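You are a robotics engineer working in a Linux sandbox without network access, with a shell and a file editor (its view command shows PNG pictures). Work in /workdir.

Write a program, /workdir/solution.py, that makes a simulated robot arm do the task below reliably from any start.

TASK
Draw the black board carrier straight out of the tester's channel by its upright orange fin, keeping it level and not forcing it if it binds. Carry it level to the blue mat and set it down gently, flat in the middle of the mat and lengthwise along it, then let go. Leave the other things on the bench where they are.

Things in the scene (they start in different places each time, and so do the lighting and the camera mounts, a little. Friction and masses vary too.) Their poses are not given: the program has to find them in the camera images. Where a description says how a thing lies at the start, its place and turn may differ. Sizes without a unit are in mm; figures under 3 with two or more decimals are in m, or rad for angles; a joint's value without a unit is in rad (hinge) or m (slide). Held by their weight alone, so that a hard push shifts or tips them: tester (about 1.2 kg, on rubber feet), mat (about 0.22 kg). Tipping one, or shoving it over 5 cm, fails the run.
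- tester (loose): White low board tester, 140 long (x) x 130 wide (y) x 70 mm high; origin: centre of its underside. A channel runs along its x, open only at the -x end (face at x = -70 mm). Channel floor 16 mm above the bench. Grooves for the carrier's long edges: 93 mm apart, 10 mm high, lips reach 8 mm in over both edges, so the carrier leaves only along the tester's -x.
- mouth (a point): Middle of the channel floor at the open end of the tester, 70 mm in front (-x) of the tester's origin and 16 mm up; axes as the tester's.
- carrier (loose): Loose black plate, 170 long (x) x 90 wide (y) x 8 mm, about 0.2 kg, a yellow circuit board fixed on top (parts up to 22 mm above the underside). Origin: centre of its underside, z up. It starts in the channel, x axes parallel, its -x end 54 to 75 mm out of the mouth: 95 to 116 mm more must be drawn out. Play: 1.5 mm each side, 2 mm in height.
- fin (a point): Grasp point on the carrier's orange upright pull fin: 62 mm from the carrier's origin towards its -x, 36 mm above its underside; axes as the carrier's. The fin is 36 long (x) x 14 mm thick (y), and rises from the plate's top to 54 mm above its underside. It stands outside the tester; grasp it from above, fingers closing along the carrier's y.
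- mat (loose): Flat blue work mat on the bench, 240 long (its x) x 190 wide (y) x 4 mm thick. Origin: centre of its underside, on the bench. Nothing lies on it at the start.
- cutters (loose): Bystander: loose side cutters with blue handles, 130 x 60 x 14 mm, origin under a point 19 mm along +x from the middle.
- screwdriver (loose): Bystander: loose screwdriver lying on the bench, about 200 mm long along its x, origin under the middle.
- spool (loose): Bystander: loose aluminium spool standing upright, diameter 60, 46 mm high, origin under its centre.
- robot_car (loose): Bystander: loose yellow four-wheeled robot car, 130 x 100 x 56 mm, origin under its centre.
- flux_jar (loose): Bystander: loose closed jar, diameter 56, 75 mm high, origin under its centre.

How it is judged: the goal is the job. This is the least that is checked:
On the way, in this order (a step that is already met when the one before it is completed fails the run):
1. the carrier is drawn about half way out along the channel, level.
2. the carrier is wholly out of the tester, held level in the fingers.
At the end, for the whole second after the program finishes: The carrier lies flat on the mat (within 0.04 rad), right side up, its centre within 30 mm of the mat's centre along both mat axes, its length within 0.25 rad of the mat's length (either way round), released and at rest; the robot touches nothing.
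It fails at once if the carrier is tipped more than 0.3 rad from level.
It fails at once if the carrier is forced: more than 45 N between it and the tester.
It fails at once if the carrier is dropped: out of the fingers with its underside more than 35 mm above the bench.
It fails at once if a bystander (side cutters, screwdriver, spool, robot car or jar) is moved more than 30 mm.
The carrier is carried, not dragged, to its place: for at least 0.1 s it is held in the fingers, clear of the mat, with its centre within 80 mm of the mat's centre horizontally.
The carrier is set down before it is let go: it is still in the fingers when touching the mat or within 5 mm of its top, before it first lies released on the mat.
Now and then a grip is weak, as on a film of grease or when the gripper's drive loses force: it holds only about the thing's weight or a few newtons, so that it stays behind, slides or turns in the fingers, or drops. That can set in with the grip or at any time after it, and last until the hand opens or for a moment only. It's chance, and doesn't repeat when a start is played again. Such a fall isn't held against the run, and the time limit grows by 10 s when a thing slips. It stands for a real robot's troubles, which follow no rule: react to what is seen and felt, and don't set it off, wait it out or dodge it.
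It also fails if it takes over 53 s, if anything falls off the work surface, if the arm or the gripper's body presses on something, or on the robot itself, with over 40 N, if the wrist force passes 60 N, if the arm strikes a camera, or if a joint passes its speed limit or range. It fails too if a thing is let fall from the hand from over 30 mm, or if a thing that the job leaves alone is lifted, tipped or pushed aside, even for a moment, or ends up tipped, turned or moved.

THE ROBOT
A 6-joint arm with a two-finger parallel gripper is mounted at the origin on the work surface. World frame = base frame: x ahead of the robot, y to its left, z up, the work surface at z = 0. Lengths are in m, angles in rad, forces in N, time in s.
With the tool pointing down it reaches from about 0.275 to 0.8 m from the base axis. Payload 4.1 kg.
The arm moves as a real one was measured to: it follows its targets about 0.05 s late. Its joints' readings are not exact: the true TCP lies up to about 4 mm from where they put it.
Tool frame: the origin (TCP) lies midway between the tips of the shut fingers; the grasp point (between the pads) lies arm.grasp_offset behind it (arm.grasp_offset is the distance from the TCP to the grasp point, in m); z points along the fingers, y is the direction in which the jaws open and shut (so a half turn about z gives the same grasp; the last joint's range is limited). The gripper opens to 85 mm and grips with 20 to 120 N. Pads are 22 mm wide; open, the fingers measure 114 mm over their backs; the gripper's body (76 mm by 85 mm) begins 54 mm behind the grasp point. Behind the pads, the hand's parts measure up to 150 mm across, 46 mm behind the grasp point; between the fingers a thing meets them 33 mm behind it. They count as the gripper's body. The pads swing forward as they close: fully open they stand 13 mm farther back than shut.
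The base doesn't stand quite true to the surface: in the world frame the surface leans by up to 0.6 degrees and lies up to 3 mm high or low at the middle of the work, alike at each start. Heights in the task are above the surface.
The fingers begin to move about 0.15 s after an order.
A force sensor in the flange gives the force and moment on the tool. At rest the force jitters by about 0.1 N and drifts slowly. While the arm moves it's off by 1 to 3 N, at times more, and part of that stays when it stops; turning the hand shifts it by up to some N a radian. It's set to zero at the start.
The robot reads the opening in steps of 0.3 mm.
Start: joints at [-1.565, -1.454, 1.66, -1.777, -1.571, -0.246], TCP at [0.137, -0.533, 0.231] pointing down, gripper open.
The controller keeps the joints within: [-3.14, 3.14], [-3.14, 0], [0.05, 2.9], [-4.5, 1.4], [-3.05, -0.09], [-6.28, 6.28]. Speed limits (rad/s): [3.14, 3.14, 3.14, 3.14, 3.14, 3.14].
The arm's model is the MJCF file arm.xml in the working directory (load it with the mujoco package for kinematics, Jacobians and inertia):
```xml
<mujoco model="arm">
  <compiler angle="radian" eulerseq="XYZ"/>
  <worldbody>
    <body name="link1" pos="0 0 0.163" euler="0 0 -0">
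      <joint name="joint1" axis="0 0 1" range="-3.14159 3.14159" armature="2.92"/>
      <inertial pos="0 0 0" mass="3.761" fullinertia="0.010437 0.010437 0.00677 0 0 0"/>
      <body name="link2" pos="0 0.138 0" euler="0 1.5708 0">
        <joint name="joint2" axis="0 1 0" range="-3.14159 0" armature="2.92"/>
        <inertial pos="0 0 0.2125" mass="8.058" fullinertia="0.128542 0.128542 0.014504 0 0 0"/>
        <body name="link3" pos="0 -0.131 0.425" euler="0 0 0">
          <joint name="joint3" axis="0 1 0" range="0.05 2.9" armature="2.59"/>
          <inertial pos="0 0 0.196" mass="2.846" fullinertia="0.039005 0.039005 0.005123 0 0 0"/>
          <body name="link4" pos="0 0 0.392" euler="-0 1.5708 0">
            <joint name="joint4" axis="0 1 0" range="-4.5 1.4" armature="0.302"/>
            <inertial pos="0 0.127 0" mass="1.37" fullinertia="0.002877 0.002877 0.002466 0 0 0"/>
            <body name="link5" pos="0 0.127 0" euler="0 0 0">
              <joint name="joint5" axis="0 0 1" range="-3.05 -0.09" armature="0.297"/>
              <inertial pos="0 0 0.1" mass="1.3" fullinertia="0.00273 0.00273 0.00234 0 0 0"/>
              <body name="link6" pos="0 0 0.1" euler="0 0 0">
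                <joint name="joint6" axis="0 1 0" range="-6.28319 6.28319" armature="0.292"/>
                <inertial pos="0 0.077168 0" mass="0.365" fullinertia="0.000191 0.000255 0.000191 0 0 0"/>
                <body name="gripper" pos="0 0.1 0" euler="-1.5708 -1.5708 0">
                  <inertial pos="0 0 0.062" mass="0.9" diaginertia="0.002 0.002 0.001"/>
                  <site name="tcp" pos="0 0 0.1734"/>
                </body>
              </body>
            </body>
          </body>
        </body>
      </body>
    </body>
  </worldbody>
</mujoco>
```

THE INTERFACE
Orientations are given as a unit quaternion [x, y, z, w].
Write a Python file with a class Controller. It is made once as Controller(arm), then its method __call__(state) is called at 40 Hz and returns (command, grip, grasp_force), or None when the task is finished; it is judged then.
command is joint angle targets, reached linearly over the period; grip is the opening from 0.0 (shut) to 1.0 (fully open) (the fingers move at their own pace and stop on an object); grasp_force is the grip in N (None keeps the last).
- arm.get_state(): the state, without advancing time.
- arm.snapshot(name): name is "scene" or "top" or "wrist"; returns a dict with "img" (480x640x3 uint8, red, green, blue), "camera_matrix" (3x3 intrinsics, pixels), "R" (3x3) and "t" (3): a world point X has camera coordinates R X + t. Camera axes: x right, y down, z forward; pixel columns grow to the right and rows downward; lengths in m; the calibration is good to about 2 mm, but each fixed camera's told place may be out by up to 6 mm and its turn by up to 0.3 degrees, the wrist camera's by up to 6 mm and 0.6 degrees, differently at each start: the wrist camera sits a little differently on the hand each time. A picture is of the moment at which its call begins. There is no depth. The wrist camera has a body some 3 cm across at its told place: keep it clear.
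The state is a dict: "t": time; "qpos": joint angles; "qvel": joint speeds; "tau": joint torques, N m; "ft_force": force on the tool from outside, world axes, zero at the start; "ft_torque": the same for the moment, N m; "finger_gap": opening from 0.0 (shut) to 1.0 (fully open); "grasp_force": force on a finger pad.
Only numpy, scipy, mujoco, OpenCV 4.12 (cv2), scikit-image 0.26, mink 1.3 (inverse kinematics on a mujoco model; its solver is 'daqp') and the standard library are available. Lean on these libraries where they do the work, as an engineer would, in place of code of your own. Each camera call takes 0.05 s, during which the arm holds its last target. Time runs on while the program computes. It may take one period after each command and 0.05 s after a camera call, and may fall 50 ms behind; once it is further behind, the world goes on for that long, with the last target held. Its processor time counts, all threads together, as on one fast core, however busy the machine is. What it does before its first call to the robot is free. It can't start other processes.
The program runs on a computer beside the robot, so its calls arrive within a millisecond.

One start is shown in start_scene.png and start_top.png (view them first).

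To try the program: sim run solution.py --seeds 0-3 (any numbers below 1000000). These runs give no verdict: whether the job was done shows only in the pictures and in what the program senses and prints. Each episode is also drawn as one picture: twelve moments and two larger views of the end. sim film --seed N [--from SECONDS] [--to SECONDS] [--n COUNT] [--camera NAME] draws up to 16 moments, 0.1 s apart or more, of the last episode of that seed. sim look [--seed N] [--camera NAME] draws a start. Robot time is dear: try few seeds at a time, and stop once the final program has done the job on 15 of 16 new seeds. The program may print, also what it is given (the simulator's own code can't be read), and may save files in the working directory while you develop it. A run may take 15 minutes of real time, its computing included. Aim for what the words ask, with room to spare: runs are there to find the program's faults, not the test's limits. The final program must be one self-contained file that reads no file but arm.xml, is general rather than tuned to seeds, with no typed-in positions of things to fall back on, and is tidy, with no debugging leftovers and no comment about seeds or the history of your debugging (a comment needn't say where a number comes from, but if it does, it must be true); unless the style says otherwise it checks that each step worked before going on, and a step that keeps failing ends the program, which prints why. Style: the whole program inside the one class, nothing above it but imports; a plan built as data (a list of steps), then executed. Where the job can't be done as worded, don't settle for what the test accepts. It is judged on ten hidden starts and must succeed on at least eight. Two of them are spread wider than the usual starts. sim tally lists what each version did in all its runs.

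```bash
cd /workdir; ls -la; cat arm.xml | head -5; sim --help; nproc
```

View /workdir/start_scene.png

View /workdir/start_top.png

```text
total 824
drwxr-xr-x  3 agent agent   4096 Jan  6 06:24 .
drwxr-xr-x 23 root  root    4096 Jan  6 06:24 ..
-rw-r--r--  1 agent agent   1908 Jan  1  1970 arm.xml
drwxr-xr-x  2 agent agent   4096 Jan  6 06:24 pics
-rw-r--r--  1 agent agent 411807 Jan  1  1970 start_scene.png
-rw-r--r--  1 agent agent 412074 Jan  1  1970 start_top.png
<mujoco model="arm">
  <compiler angle="radian" eulerseq="XYZ"/>
  <worldbody>
    <body name="link1" pos="0 0 0.163" euler="0 0 -0">
      <joint name="joint1" axis="0 0 1" range="-3.14159 3.14159" armature="2.92"/>
usage: sim [-h] {run,look,film,tally} ...

positional arguments:
  {run,look,film,tally}

options:
  -h, --help            show this help message and exit
4
```

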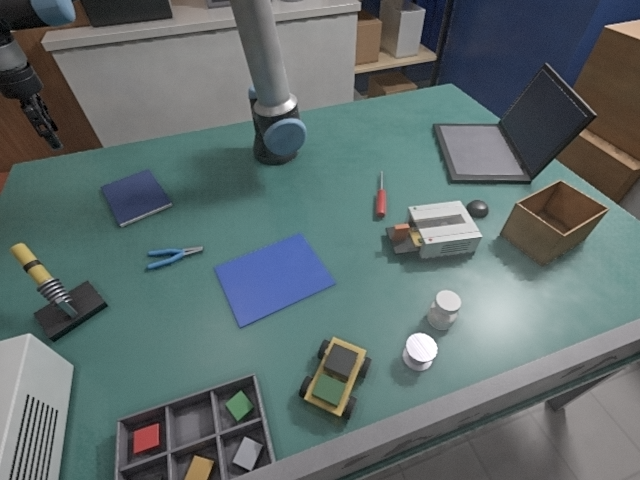

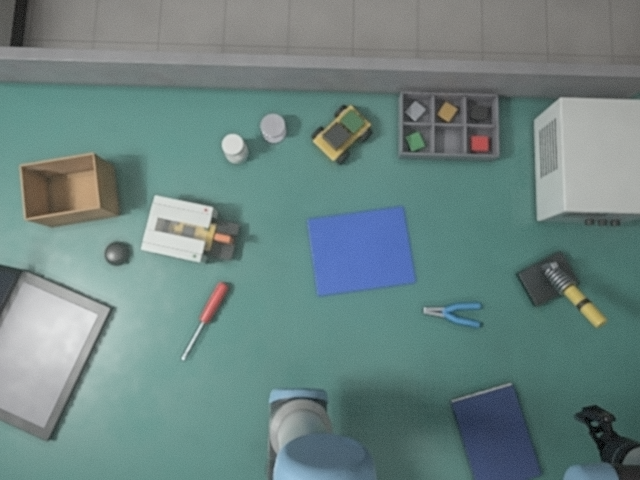

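```bash
cd /workdir; for c in run look film tally; do sim $c --help; done; for s in 1 2 3 4 5 6; do sim look --seed $s --camera top; done; ls pics
```

```text
usage: sim run [-h] [--seeds SEEDS] [--film] program

positional arguments:
  program

options:
  -h, --help     show this help message and exit
  --seeds SEEDS
  --film
usage: sim look [-h] [--seed SEED] [--camera CAMERA]

options:
  -h, --help       show this help message and exit
  --seed SEED
  --camera CAMERA
usage: sim film [-h] [--seed SEED] [--from START] [--to STOP] [--n N]
                [--camera CAMERA]

options:
  -h, --help       show this help message and exit
  --seed SEED
  --from START
  --to STOP
  --n N
  --camera CAMERA
usage: sim tally [-h] [program]

positional arguments:
  program

options:
  -h, --help  show this help message and exit
picture: /workdir/pics/look_1.png
picture: /workdir/pics/look_2.png
picture: /workdir/pics/look_3.png
picture: /workdir/pics/look_4.png
picture: /workdir/pics/look_5.png
picture: /workdir/pics/look_6.png
look_1.png
look_2.png
look_3.png
look_4.png
look_5.png
look_6.png
```

```bash
cd /workdir; for s in 7 8 9 10 11 12; do sim look --seed $s --camera top; done; python -c "
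import cv2,numpy as np
I=[cv2.imread(f'pics/look_{i}.png') for i in range(1,13)];print(I[0].shape)
cv2.imwrite('m.png',np.vstack([np.hstack(I[i:i+3]) for i in range(0,12,3)]))"
```

View /workdir/m.png

```text
picture: /workdir/pics/look_7.png
picture: /workdir/pics/look_8.png
picture: /workdir/pics/look_9.png
picture: /workdir/pics/look_10.png
picture: /workdir/pics/look_11.png
picture: /workdir/pics/look_12.png
(480, 640, 3)
```

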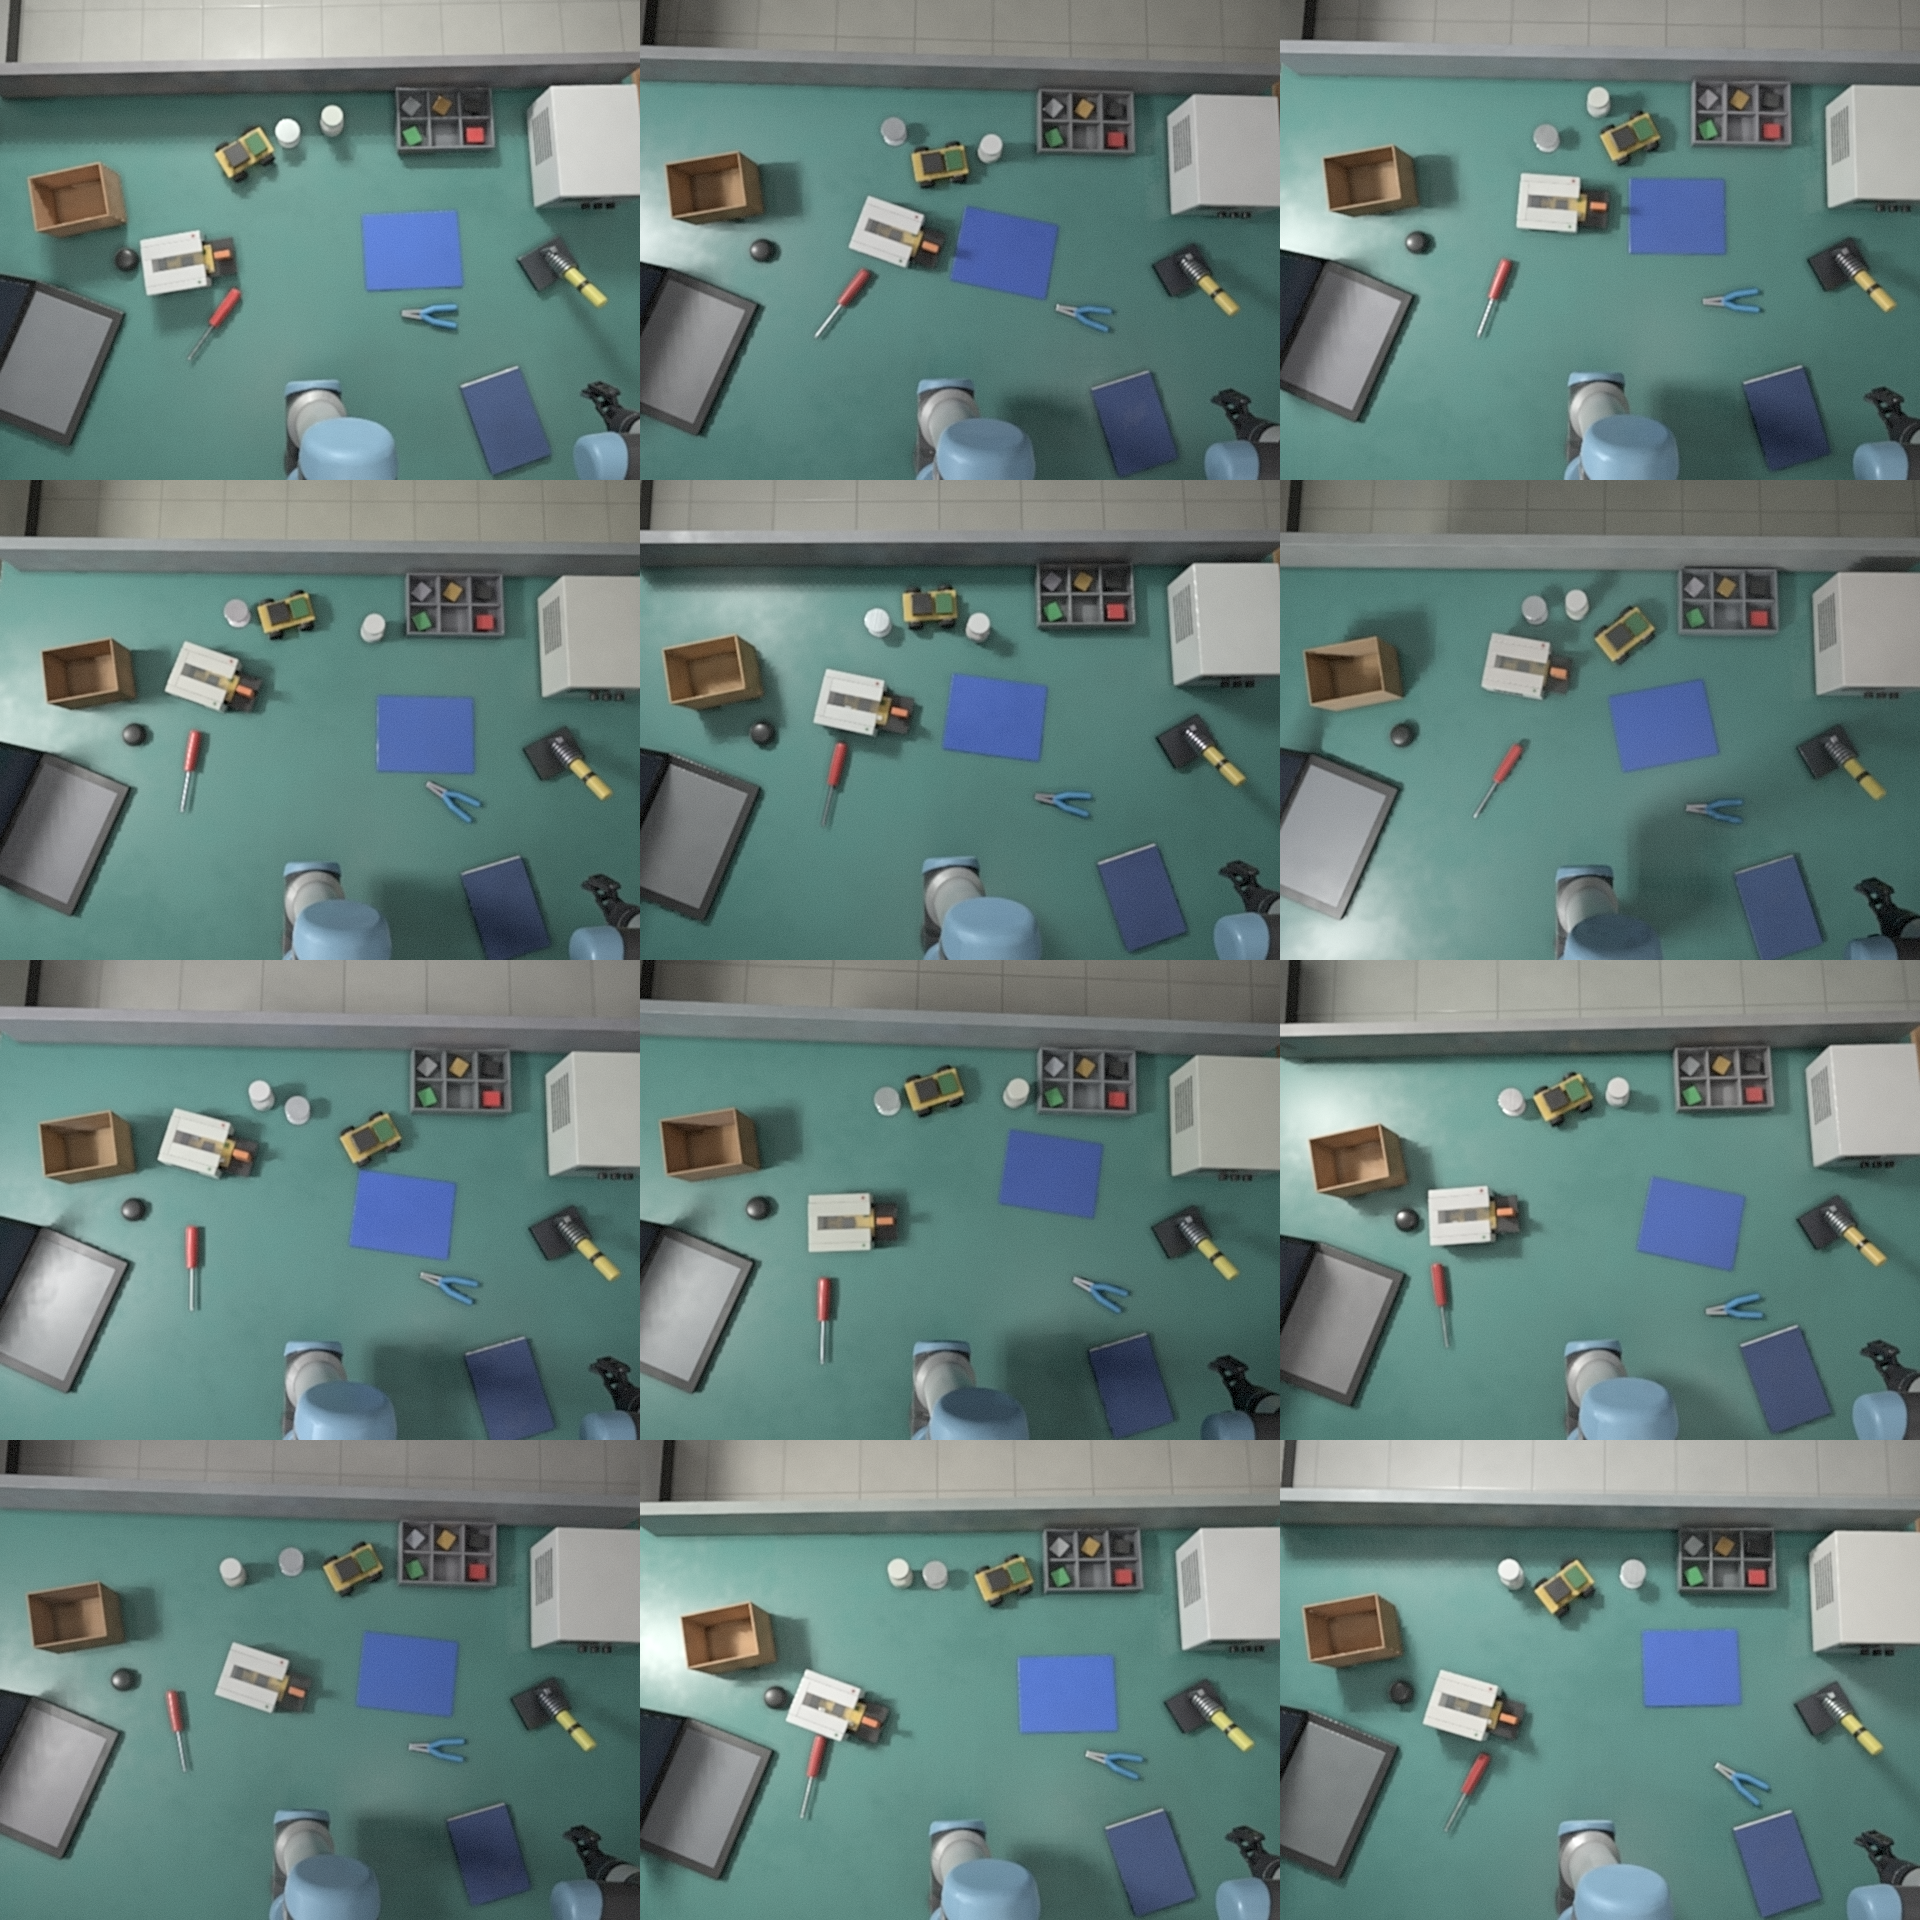

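```bash
cd /workdir; mkdir -p d; cat > probe.py <<'E'
import numpy as np, pickle, mujoco
class Controller:
    def __init__(s,arm):
        s.arm=arm
        print(arm.grasp_offset,[a for a in dir(arm) if a[0]!='_'])
    def __call__(s,st):
        o={n:s.arm.snapshot(n) for n in('scene','top','wrist')}
        pickle.dump((o,st),open('d/p0.pkl','wb'))
        m=mujoco.MjModel.from_xml_path('arm.xml');d=mujoco.MjData(m);d.qpos[:]=st['qpos'];mujoco.mj_forward(m,d)
        Rt=d.site_xmat[0].reshape(3,3);p=d.site_xpos[0]
        print(st,p,Rt)
        for n,c in o.items():
            R,t=np.array(c['R']),np.array(c['t']);print(n,c['camera_matrix'],R,-R.T@t)
        print('in tool',Rt.T@(-R.T@t-p),Rt.T@R.T)
        return None
E
sim run probe.py --seeds 0; sim look --seed 0 --camera wrist
```

```text
seed 0: ran (1.45 s)
  peaks (forces smoothed over 0.04 s; joint_speed as a share of its limit): {'wrist_N': 0.02, 'joint_speed': 0.0}
  printed:
    0.0187 ['MotionError', 'get_state', 'grasp_offset', 'snapshot']
    {'t': 0.0, 'qpos': array([-1.5651  , -1.4535  ,  1.660008, -1.777296, -1.5708  , -0.246108]), 'qvel': array([ 0.00158314, -0.00130382, -0.0041698 , -0.00097106, -0.00378135,
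            0.00032692]), 'tau': array([-7.02218074e-02, -2.77838619e+01, -2.26649349e+01, -2.56019616e+00,
           -8.73134094e-03,  1.89694263e-02]), 'ft_force': array([0., 0., 0.]), 'ft_torque': array([-5.19305724e-05, -7.30679744e-04,  4.41995776e-04]), 'grasp_force': 0.0, 'finger_gap': 1.001463700234192} [ 0.13703464 -0.53263302  0.23129953] [[ 2.49155348e-01 -9.68463532e-01 -7.31978991e-06]
     [-9.68463532e-01 -2.49155348e-01  1.47368285e-05]
     [-1.60958457e-05  3.41718997e-06 -1.00000000e+00]]
    scene [[350.87185077   0.         321.97575847]
     [  0.         350.87185077 241.26138817]
     [  0.           0.           1.        ]] [[ 0.29978188  0.95397971  0.00731736]
     [ 0.7369487  -0.22669682 -0.63680072]
     [-0.60583614  0.19629384 -0.77099371]] [ 1.0288165  -0.18151424  0.7141812 ]
    top [[489.73310113   0.         320.79315185]
     [  0.         489.73310113 235.13609943]
     [  0.           0.           1.        ]] [[-7.33423387e-03 -9.99973059e-01 -2.98872394e-04]
     [-9.91777105e-01  7.31230861e-03 -1.27768165e-01]
     [ 1.27766908e-01 -6.40666806e-04 -9.91804016e-01]] [ 0.3773032  -0.02726048  1.19219098]
    wrist [[432.8086092    0.         328.62041155]
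     [  0.         432.8086092  244.66457181]
     [  0.           0.           1.        ]] [[-9.68658620e-01 -2.48395521e-01 -3.79732702e-04]
     [-2.38926629e-01  9.31312887e-01  2.74900658e-01]
     [-6.79304422e-02  2.66375621e-01 -9.61472560e-01]] [ 0.13066281 -0.60683371  0.37409937]
    in tool [ 0.07027079  0.02465887 -0.14280089] [[-7.84465795e-04 -9.61476840e-01 -2.74884832e-01]
     [ 9.99999619e-01 -6.48920242e-04 -5.84039911e-04]
     [ 3.83162517e-04 -2.74885185e-01  9.61476983e-01]]
1 run
picture: /workdir/pics/look_13.png
```

View /workdir/pics/look_13.png

```bash
cd /workdir; python -c "
import cv2,numpy as np
I=[cv2.imread(f'pics/look_{i}.png') for i in range(1,13)]
C=[(190,260),(255,235),(280,205),(215,200),(225,225),(250,185),(210,185),(215,260),(190,255),(265,240),(200,270),(195,265)]
I=[cv2.resize(i[y-55:y+55,x-70:x+70],None,fx=3.5,fy=3.5,interpolation=cv2.INTER_CUBIC) for i,(x,y) in zip(I,C)]
cv2.imwrite('m.png',np.vstack([np.hstack(I[i:i+3]) for i in range(0,12,3)]))"
```

View /workdir/m.png

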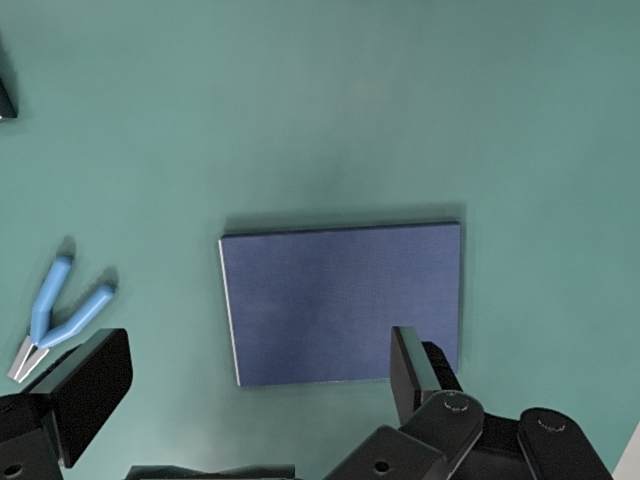

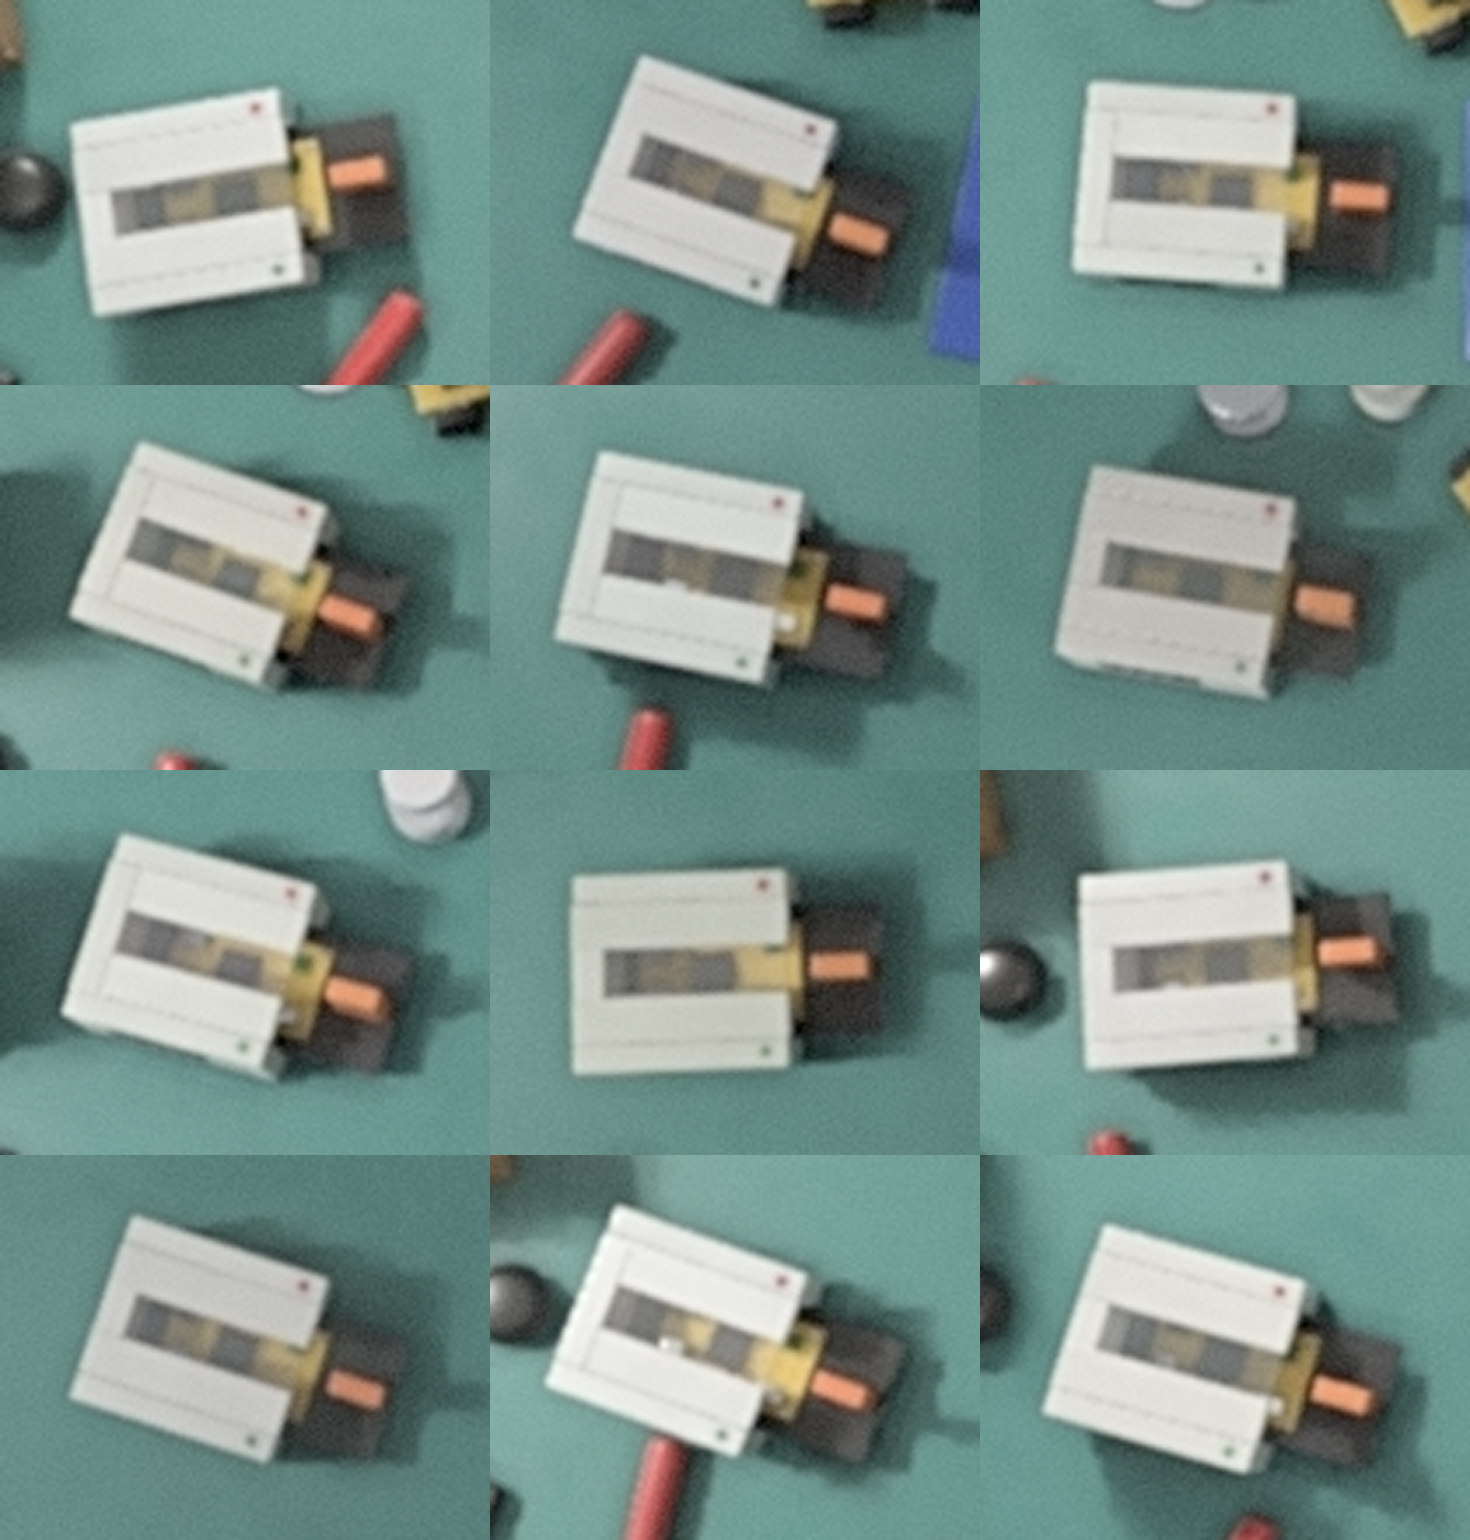

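```bash
cd /workdir; python -c "
import cv2,numpy as np
for i in range(1,13):
    im=cv2.imread(f'pics/look_{i}.png');h=cv2.cvtColor(cv2.GaussianBlur(im,(3,3),0),cv2.COLOR_BGR2HSV)
    m=cv2.inRange(h,(4,90,110),(16,255,255));n,l,s,c=cv2.connectedComponentsWithStats(m)
    print(i,[(s[k,4],c[k].round().tolist(),np.median(h[l==k],0).tolist()) for k in range(1,n) if s[k,4]>30])
    m=cv2.inRange(h,(105,90,50),(125,255,255));n,l,s,c=cv2.connectedComponentsWithStats(m)
    print('   ',[(s[k,4],c[k].round().tolist(),np.median(h[l==k],0).tolist()) for k in range(1,n) if s[k,4]>1000], h[330,300])
" | sed 's/np.int32//g'
```

```text
1 [((55), [638.0, 78.0], [14.0, 101.0, 144.0]), ((2601), [73.0, 198.0], [13.0, 116.0, 122.0]), ((34), [109.0, 206.0], [16.0, 92.0, 138.0]), ((144), [221.0, 254.0], [10.0, 113.5, 190.5])]
    [((7310), [412.0, 250.0], [111.0, 140.0, 208.0]), ((5505), [506.0, 422.0], [110.0, 102.0, 123.0])] [ 84  71 154]
2 [((610), [92.0, 187.0], [15.0, 96.0, 155.5]), ((129), [290.0, 246.0], [11.0, 116.0, 178.0])]
    [((7353), [364.0, 253.0], [113.0, 142.0, 163.0]), ((5500), [494.0, 425.0], [112.0, 109.0, 97.0])] [ 86  81 129]
3 [((223), [103.0, 177.0], [15.0, 94.0, 130.0]), ((128), [318.0, 206.0], [10.0, 117.0, 185.5])]
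    [((7174), [397.0, 216.0], [112.0, 133.0, 168.0]), ((5433), [507.0, 419.0], [111.0, 110.0, 80.0])] [ 84  77 143]
4 [((365), [104.0, 192.0], [15.0, 94.0, 140.0]), ((142), [244.0, 210.0], [9.0, 121.0, 182.5])]
    [((7302), [425.0, 254.0], [111.0, 133.0, 170.0]), ((5563), [505.0, 431.0], [110.0, 105.0, 81.0])] [ 85  74 141]
5 [((346), [81.0, 205.0], [16.0, 101.0, 141.0]), ((128), [259.0, 231.0], [9.0, 117.0, 180.5])]
    [((7379), [355.0, 237.0], [112.0, 143.0, 172.0]), ((5524), [502.0, 419.0], [111.0, 108.0, 105.0])] [ 86  82 127]
6 [((363), [89.0, 184.0], [16.0, 98.0, 133.0]), ((150), [278.0, 192.0], [11.0, 107.0, 173.0])]
    [((7460), [383.0, 245.0], [112.0, 133.0, 163.0]), ((5623), [498.0, 429.0], [110.0, 107.0, 110.0])] [ 86  76 138]
7 [((450), [97.0, 169.0], [15.0, 101.0, 116.0]), ((163), [240.0, 194.0], [11.0, 118.0, 182.0])]
    [((7697), [403.0, 254.0], [112.0, 144.0, 187.0]), ((5837), [510.0, 432.0], [111.0, 106.0, 95.0])] [ 86  76 144]
8 [((569), [89.0, 183.0], [15.0, 102.0, 145.0]), ((131), [244.0, 260.0], [11.0, 115.0, 175.0])]
    [((7125), [411.0, 214.0], [112.0, 136.0, 149.0]), ((5454), [491.0, 427.0], [111.0, 114.0, 83.0])] [ 85  79 129]
9 [((83), [637.0, 79.0], [15.0, 101.0, 122.0]), ((256), [82.0, 175.0], [13.0, 136.0, 114.0]), ((579), [86.0, 200.0], [14.0, 105.0, 124.0]), ((220), [44.0, 212.0], [13.0, 134.0, 111.0]), ((147), [224.0, 251.0], [10.0, 117.0, 190.0])]
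    [((7326), [411.0, 263.0], [112.0, 132.0, 175.0]), ((5416), [506.0, 421.0], [111.0, 96.0, 110.0])] [ 84  76 144]
10 [((193), [87.0, 179.0], [14.0, 92.0, 134.0]), ((103), [296.0, 252.0], [9.0, 106.0, 178.0])]
    [((7194), [407.0, 234.0], [111.0, 142.0, 164.0]), ((5242), [489.0, 416.0], [112.0, 110.0, 83.0])] [ 85  74 128]
11 [((2213), [82.0, 197.0], [14.0, 122.0, 124.0]), ((149), [229.0, 281.0], [9.0, 114.0, 189.0])]
    [((7377), [427.0, 254.0], [111.0, 144.0, 201.0]), ((5615), [510.0, 424.0], [111.0, 102.0, 121.0])] [ 84  79 149]
12 [((479), [72.0, 165.0], [13.0, 126.0, 115.0]), ((543), [86.0, 193.0], [13.0, 114.0, 111.0]), ((122), [37.0, 211.0], [13.0, 128.0, 112.0]), ((151), [228.0, 278.0], [11.0, 117.0, 193.0])]
    [((7282), [411.0, 228.0], [112.0, 139.0, 200.0]), ((5541), [497.0, 425.0], [111.0, 106.0, 128.0])] [ 86  78 144]
```

```bash
cd /workdir; cat > probe.py <<'E'
import numpy as np, pickle, mujoco, mink, cv2, time
from scipy.spatial.transform import Rotation as Ro
class Controller:
    def __init__(s,arm):
        s.arm=arm; s.m=mujoco.MjModel.from_xml_path('arm.xml'); s.c=mink.Configuration(s.m)
        s.task=mink.FrameTask('tcp','site',1.0,1.0); s.g=s.run(); s.grip=1.0; s.log=[]
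    def __call__(s,st):
        s.st=st; s.log.append(st)
        try: q=next(s.g)
        except StopIteration: return None
        return q,s.grip,80
    def ik(s,p,yaw,q):
        c,n=np.cos(yaw),np.sin(yaw);R=np.array([[c,n,0],[n,-c,0],[0,0,-1.]])
        s.task.set_target(mink.SE3.from_rotation_and_translation(mink.SO3.from_matrix(R),np.array(p)))
        s.c.update(q)
        for i in range(100):
            v=mink.solve_ik(s.c,[s.task],1.0,'daqp',1e-6); v*=min(1,.3/max(abs(v).max(),1e-9)); s.c.integrate_inplace(v,1.0)
            if abs(v).max()<1e-6:break
        return s.c.q.copy()
    def go(s,p,yaw,T,seed=None):
        q0=s.q;q1=s.ik(p,yaw,q0 if seed is None else seed)
        for u in np.linspace(0,1,int(T*40))[1:]:
            s.q=q0+(q1-q0)*u**3*(10-15*u+6*u*u); yield s.q
        for i in range(12): yield s.q
    def back(s,c,uv,z):
        R,t=np.array(c['R']),np.array(c['t']);o=-R.T@t;d=R.T@np.linalg.solve(c['camera_matrix'],[*uv,1]);return o+d*(z-o[2])/d[2]
    def run(s):
        s.q=s.st['qpos'].copy(); top=s.arm.snapshot('top'); out={'top':top,'scene':s.arm.snapshot('scene')}
        h=cv2.cvtColor(cv2.GaussianBlur(top['img'],(3,3),0),cv2.COLOR_RGB2HSV)
        n,l,st,c=cv2.connectedComponentsWithStats(cv2.inRange(h,(4,90,150),(12,255,255)))
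        k=1+st[1:,4].argmax(); f=s.back(top,c[k],.07); print(f)
        seed=s.q.copy(); seed[0]=np.arctan2(f[1],f[0])-.25; seed[5]=-.246+(seed[0]+1.565)-(np.pi/2+1.32)
        yield from s.go([f[0],f[1]-.02,.16],np.pi/2,2.5,seed); out['a']=s.arm.snapshot('wrist'); print(s.q)
        seed=s.q.copy(); seed[5]+=np.pi
        yield from s.go([f[0],f[1]+.02,.16],-np.pi/2,2.5,seed); out['b']=s.arm.snapshot('wrist'); print(s.q)
        seed=s.q.copy(); seed[5]-=np.pi; s.grip=.5
        yield from s.go([f[0],f[1],.09],np.pi/2,2.5,seed); out['c']=s.arm.snapshot('wrist')
        out['log']=s.log
        pickle.dump(out,open('d/p_%d.pkl'%(f[0]*1e4),'wb'))
E
sim run probe.py --seeds 8,11,6; python -c "
import pickle,glob,cv2,numpy as np
P=[pickle.load(open(f,'rb')) for f in sorted(glob.glob('d/p_*'))]
cv2.imwrite('m.png',np.vstack([np.hstack([p[k]['img'] for k in 'abc']) for p in P])[...,::-1])
for s in P[0]['log'][::8]: print(round(s['t'],2),s['ft_force'].round(2),s['ft_torque'].round(3),round(s['finger_gap'],3))"
```

View /workdir/m.png

```text
seed 8: ran (9.87 s)
  peaks (forces smoothed over 0.04 s; joint_speed as a share of its limit): {'wrist_N': 1.07, 'joint_speed': 0.77}
  printed:
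    [0.45522862 0.14227329 0.07      ]
    [-0.02585266 -1.59043722  1.99560657 -1.97596935 -1.57079642 -1.59664532]
    [ 0.06147332 -1.56114542  1.96648929 -1.97615121 -1.57079655  1.63227332]
seed 11: ran (9.87 s)
  peaks (forces smoothed over 0.04 s; joint_speed as a share of its limit): {'wrist_N': 1.18, 'joint_speed': 0.77}
  printed:
    [0.40803324 0.20918753 0.07      ]
    [ 0.13162166 -1.64472278  2.0468997  -1.97297695 -1.57079584 -1.43917099]
    [ 0.22138    -1.59879966  2.00373609 -1.97574369 -1.57079713  1.79218   ]
seed 6: ran (9.87 s)
  peaks (forces smoothed over 0.04 s; joint_speed as a share of its limit): {'wrist_N': 1.03, 'joint_speed': 0.76}
  printed:
    [0.62488939 0.07212611 0.07      ]
    [-0.13213262 -1.22830931  1.56611246 -1.90860318 -1.57079681 -1.70292527]
    [-0.06739584 -1.21788671  1.55161377 -1.9045344  -1.57079608  1.50340416]
seed 6 drawn, picture: /workdir/pics/film_4_6.png
seed 8 drawn, picture: /workdir/pics/film_4_8.png
seed 11 drawn, picture: /workdir/pics/film_4_11.png
3 run
0.0 [0. 0. 0.] [ 0.005 -0.008 -0.008] 1.001
0.3 [-0.48 -0.54  0.58] [-0.025  0.074  0.002] 1.001
0.5 [-1.1  -0.58 -0.89] [-0.068  0.134 -0.001] 1.001
0.7 [-0.04 -1.97 -0.94] [-0.102  0.12  -0.002] 1.001
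0.9 [ 1.27 -2.24  0.06] [-0.141  0.056  0.007] 1.001
1.1 [-0.39 -0.41  0.31] [-0.147 -0.035  0.006] 1.001
1.3 [1.64 0.41 0.98] [-0.08  -0.112  0.004] 1.001
1.5 [ 4.22  0.68 -0.08] [ 0.02  -0.148 -0.001] 1.001
1.7 [ 0.77  2.22 -0.49] [ 0.105 -0.103  0.001] 1.001
1.9 [ 1.7   2.49 -0.46] [ 0.131 -0.029 -0.014] 1.001
2.1 [0.95 3.12 1.24] [ 0.147  0.042 -0.01 ] 1.001
2.3 [0.49 2.11 0.56] [ 0.106  0.036 -0.017] 1.001
2.5 [0.52 2.41 0.48] [ 0.056  0.022 -0.013] 1.001
2.7 [0.83 2.19 0.54] [-0.003 -0.014 -0.013] 1.001
2.95 [0.91 2.22 0.44] [-0.002 -0.021 -0.014] 1.001
3.15 [0.86 2.31 0.1 ] [ 0.003 -0.005 -0.011] 1.001
3.35 [0.6  2.22 0.07] [-0.006 -0.019 -0.008] 1.001
3.55 [0.57 1.86 1.05] [-0.003 -0.005 -0.001] 1.001
3.75 [ 1.47  2.15 -0.16] [ 0.005 -0.006 -0.008] 1.001
3.95 [1.53 1.99 0.61] [-0.002 -0.013 -0.005] 1.001
4.15 [ 0.97 -0.04 -0.42] [ 0.004 -0.    -0.005] 1.001
4.35 [ 2.2  -0.41 -0.13] [ 0.014 -0.011 -0.015] 1.001
4.55 [ 0.21 -0.22 -0.09] [ 0.017 -0.017 -0.013] 1.001
4.75 [ 0.45  0.62 -0.39] [ 0.007 -0.017  0.   ] 1.001
4.95 [ 0.31 -0.76 -0.39] [ 0.016 -0.013 -0.007] 1.001
5.15 [-0.4   0.13  0.45] [ 0.015 -0.018  0.004] 1.001
5.35 [-0.53 -0.11  0.02] [ 0.019 -0.016 -0.005] 1.001
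5.55 [-0.59 -0.15  0.03] [-0.    -0.016 -0.005] 1.001
5.8 [-0.37 -0.35  0.19] [ 0.005 -0.012 -0.005] 1.001
6.0 [-0.36 -0.14  0.34] [ 0.011 -0.018 -0.006] 0.857
6.2 [-0.46 -0.06  0.45] [ 0.008 -0.02  -0.005] 0.515
6.4 [ 0.13 -0.17  0.35] [ 0.003 -0.013  0.004] 0.499
6.6 [0.21 0.53 0.35] [ 0.004 -0.02  -0.002] 0.499
6.8 [ 1.24  0.28 -0.68] [ 0.003 -0.01  -0.009] 0.499
7.0 [1.58 0.97 0.6 ] [ 0.006 -0.02   0.013] 0.499
7.2 [1.76 1.11 0.38] [ 0.011 -0.012  0.002] 0.499
7.4 [ 1.12  2.1  -0.25] [ 0.006 -0.008 -0.   ] 0.499
7.6 [0.94 1.93 0.14] [-0.013 -0.003 -0.009] 0.499
7.8 [1.2  2.42 0.48] [-0.021 -0.003 -0.012] 0.499
8.0 [0.51 2.44 0.76] [-0.002 -0.012 -0.023] 0.499
8.2 [1.26 2.44 0.35] [ 0.011 -0.005 -0.011] 0.499
8.4 [1.08 2.23 0.28] [ 0.    -0.012 -0.011] 0.499
```

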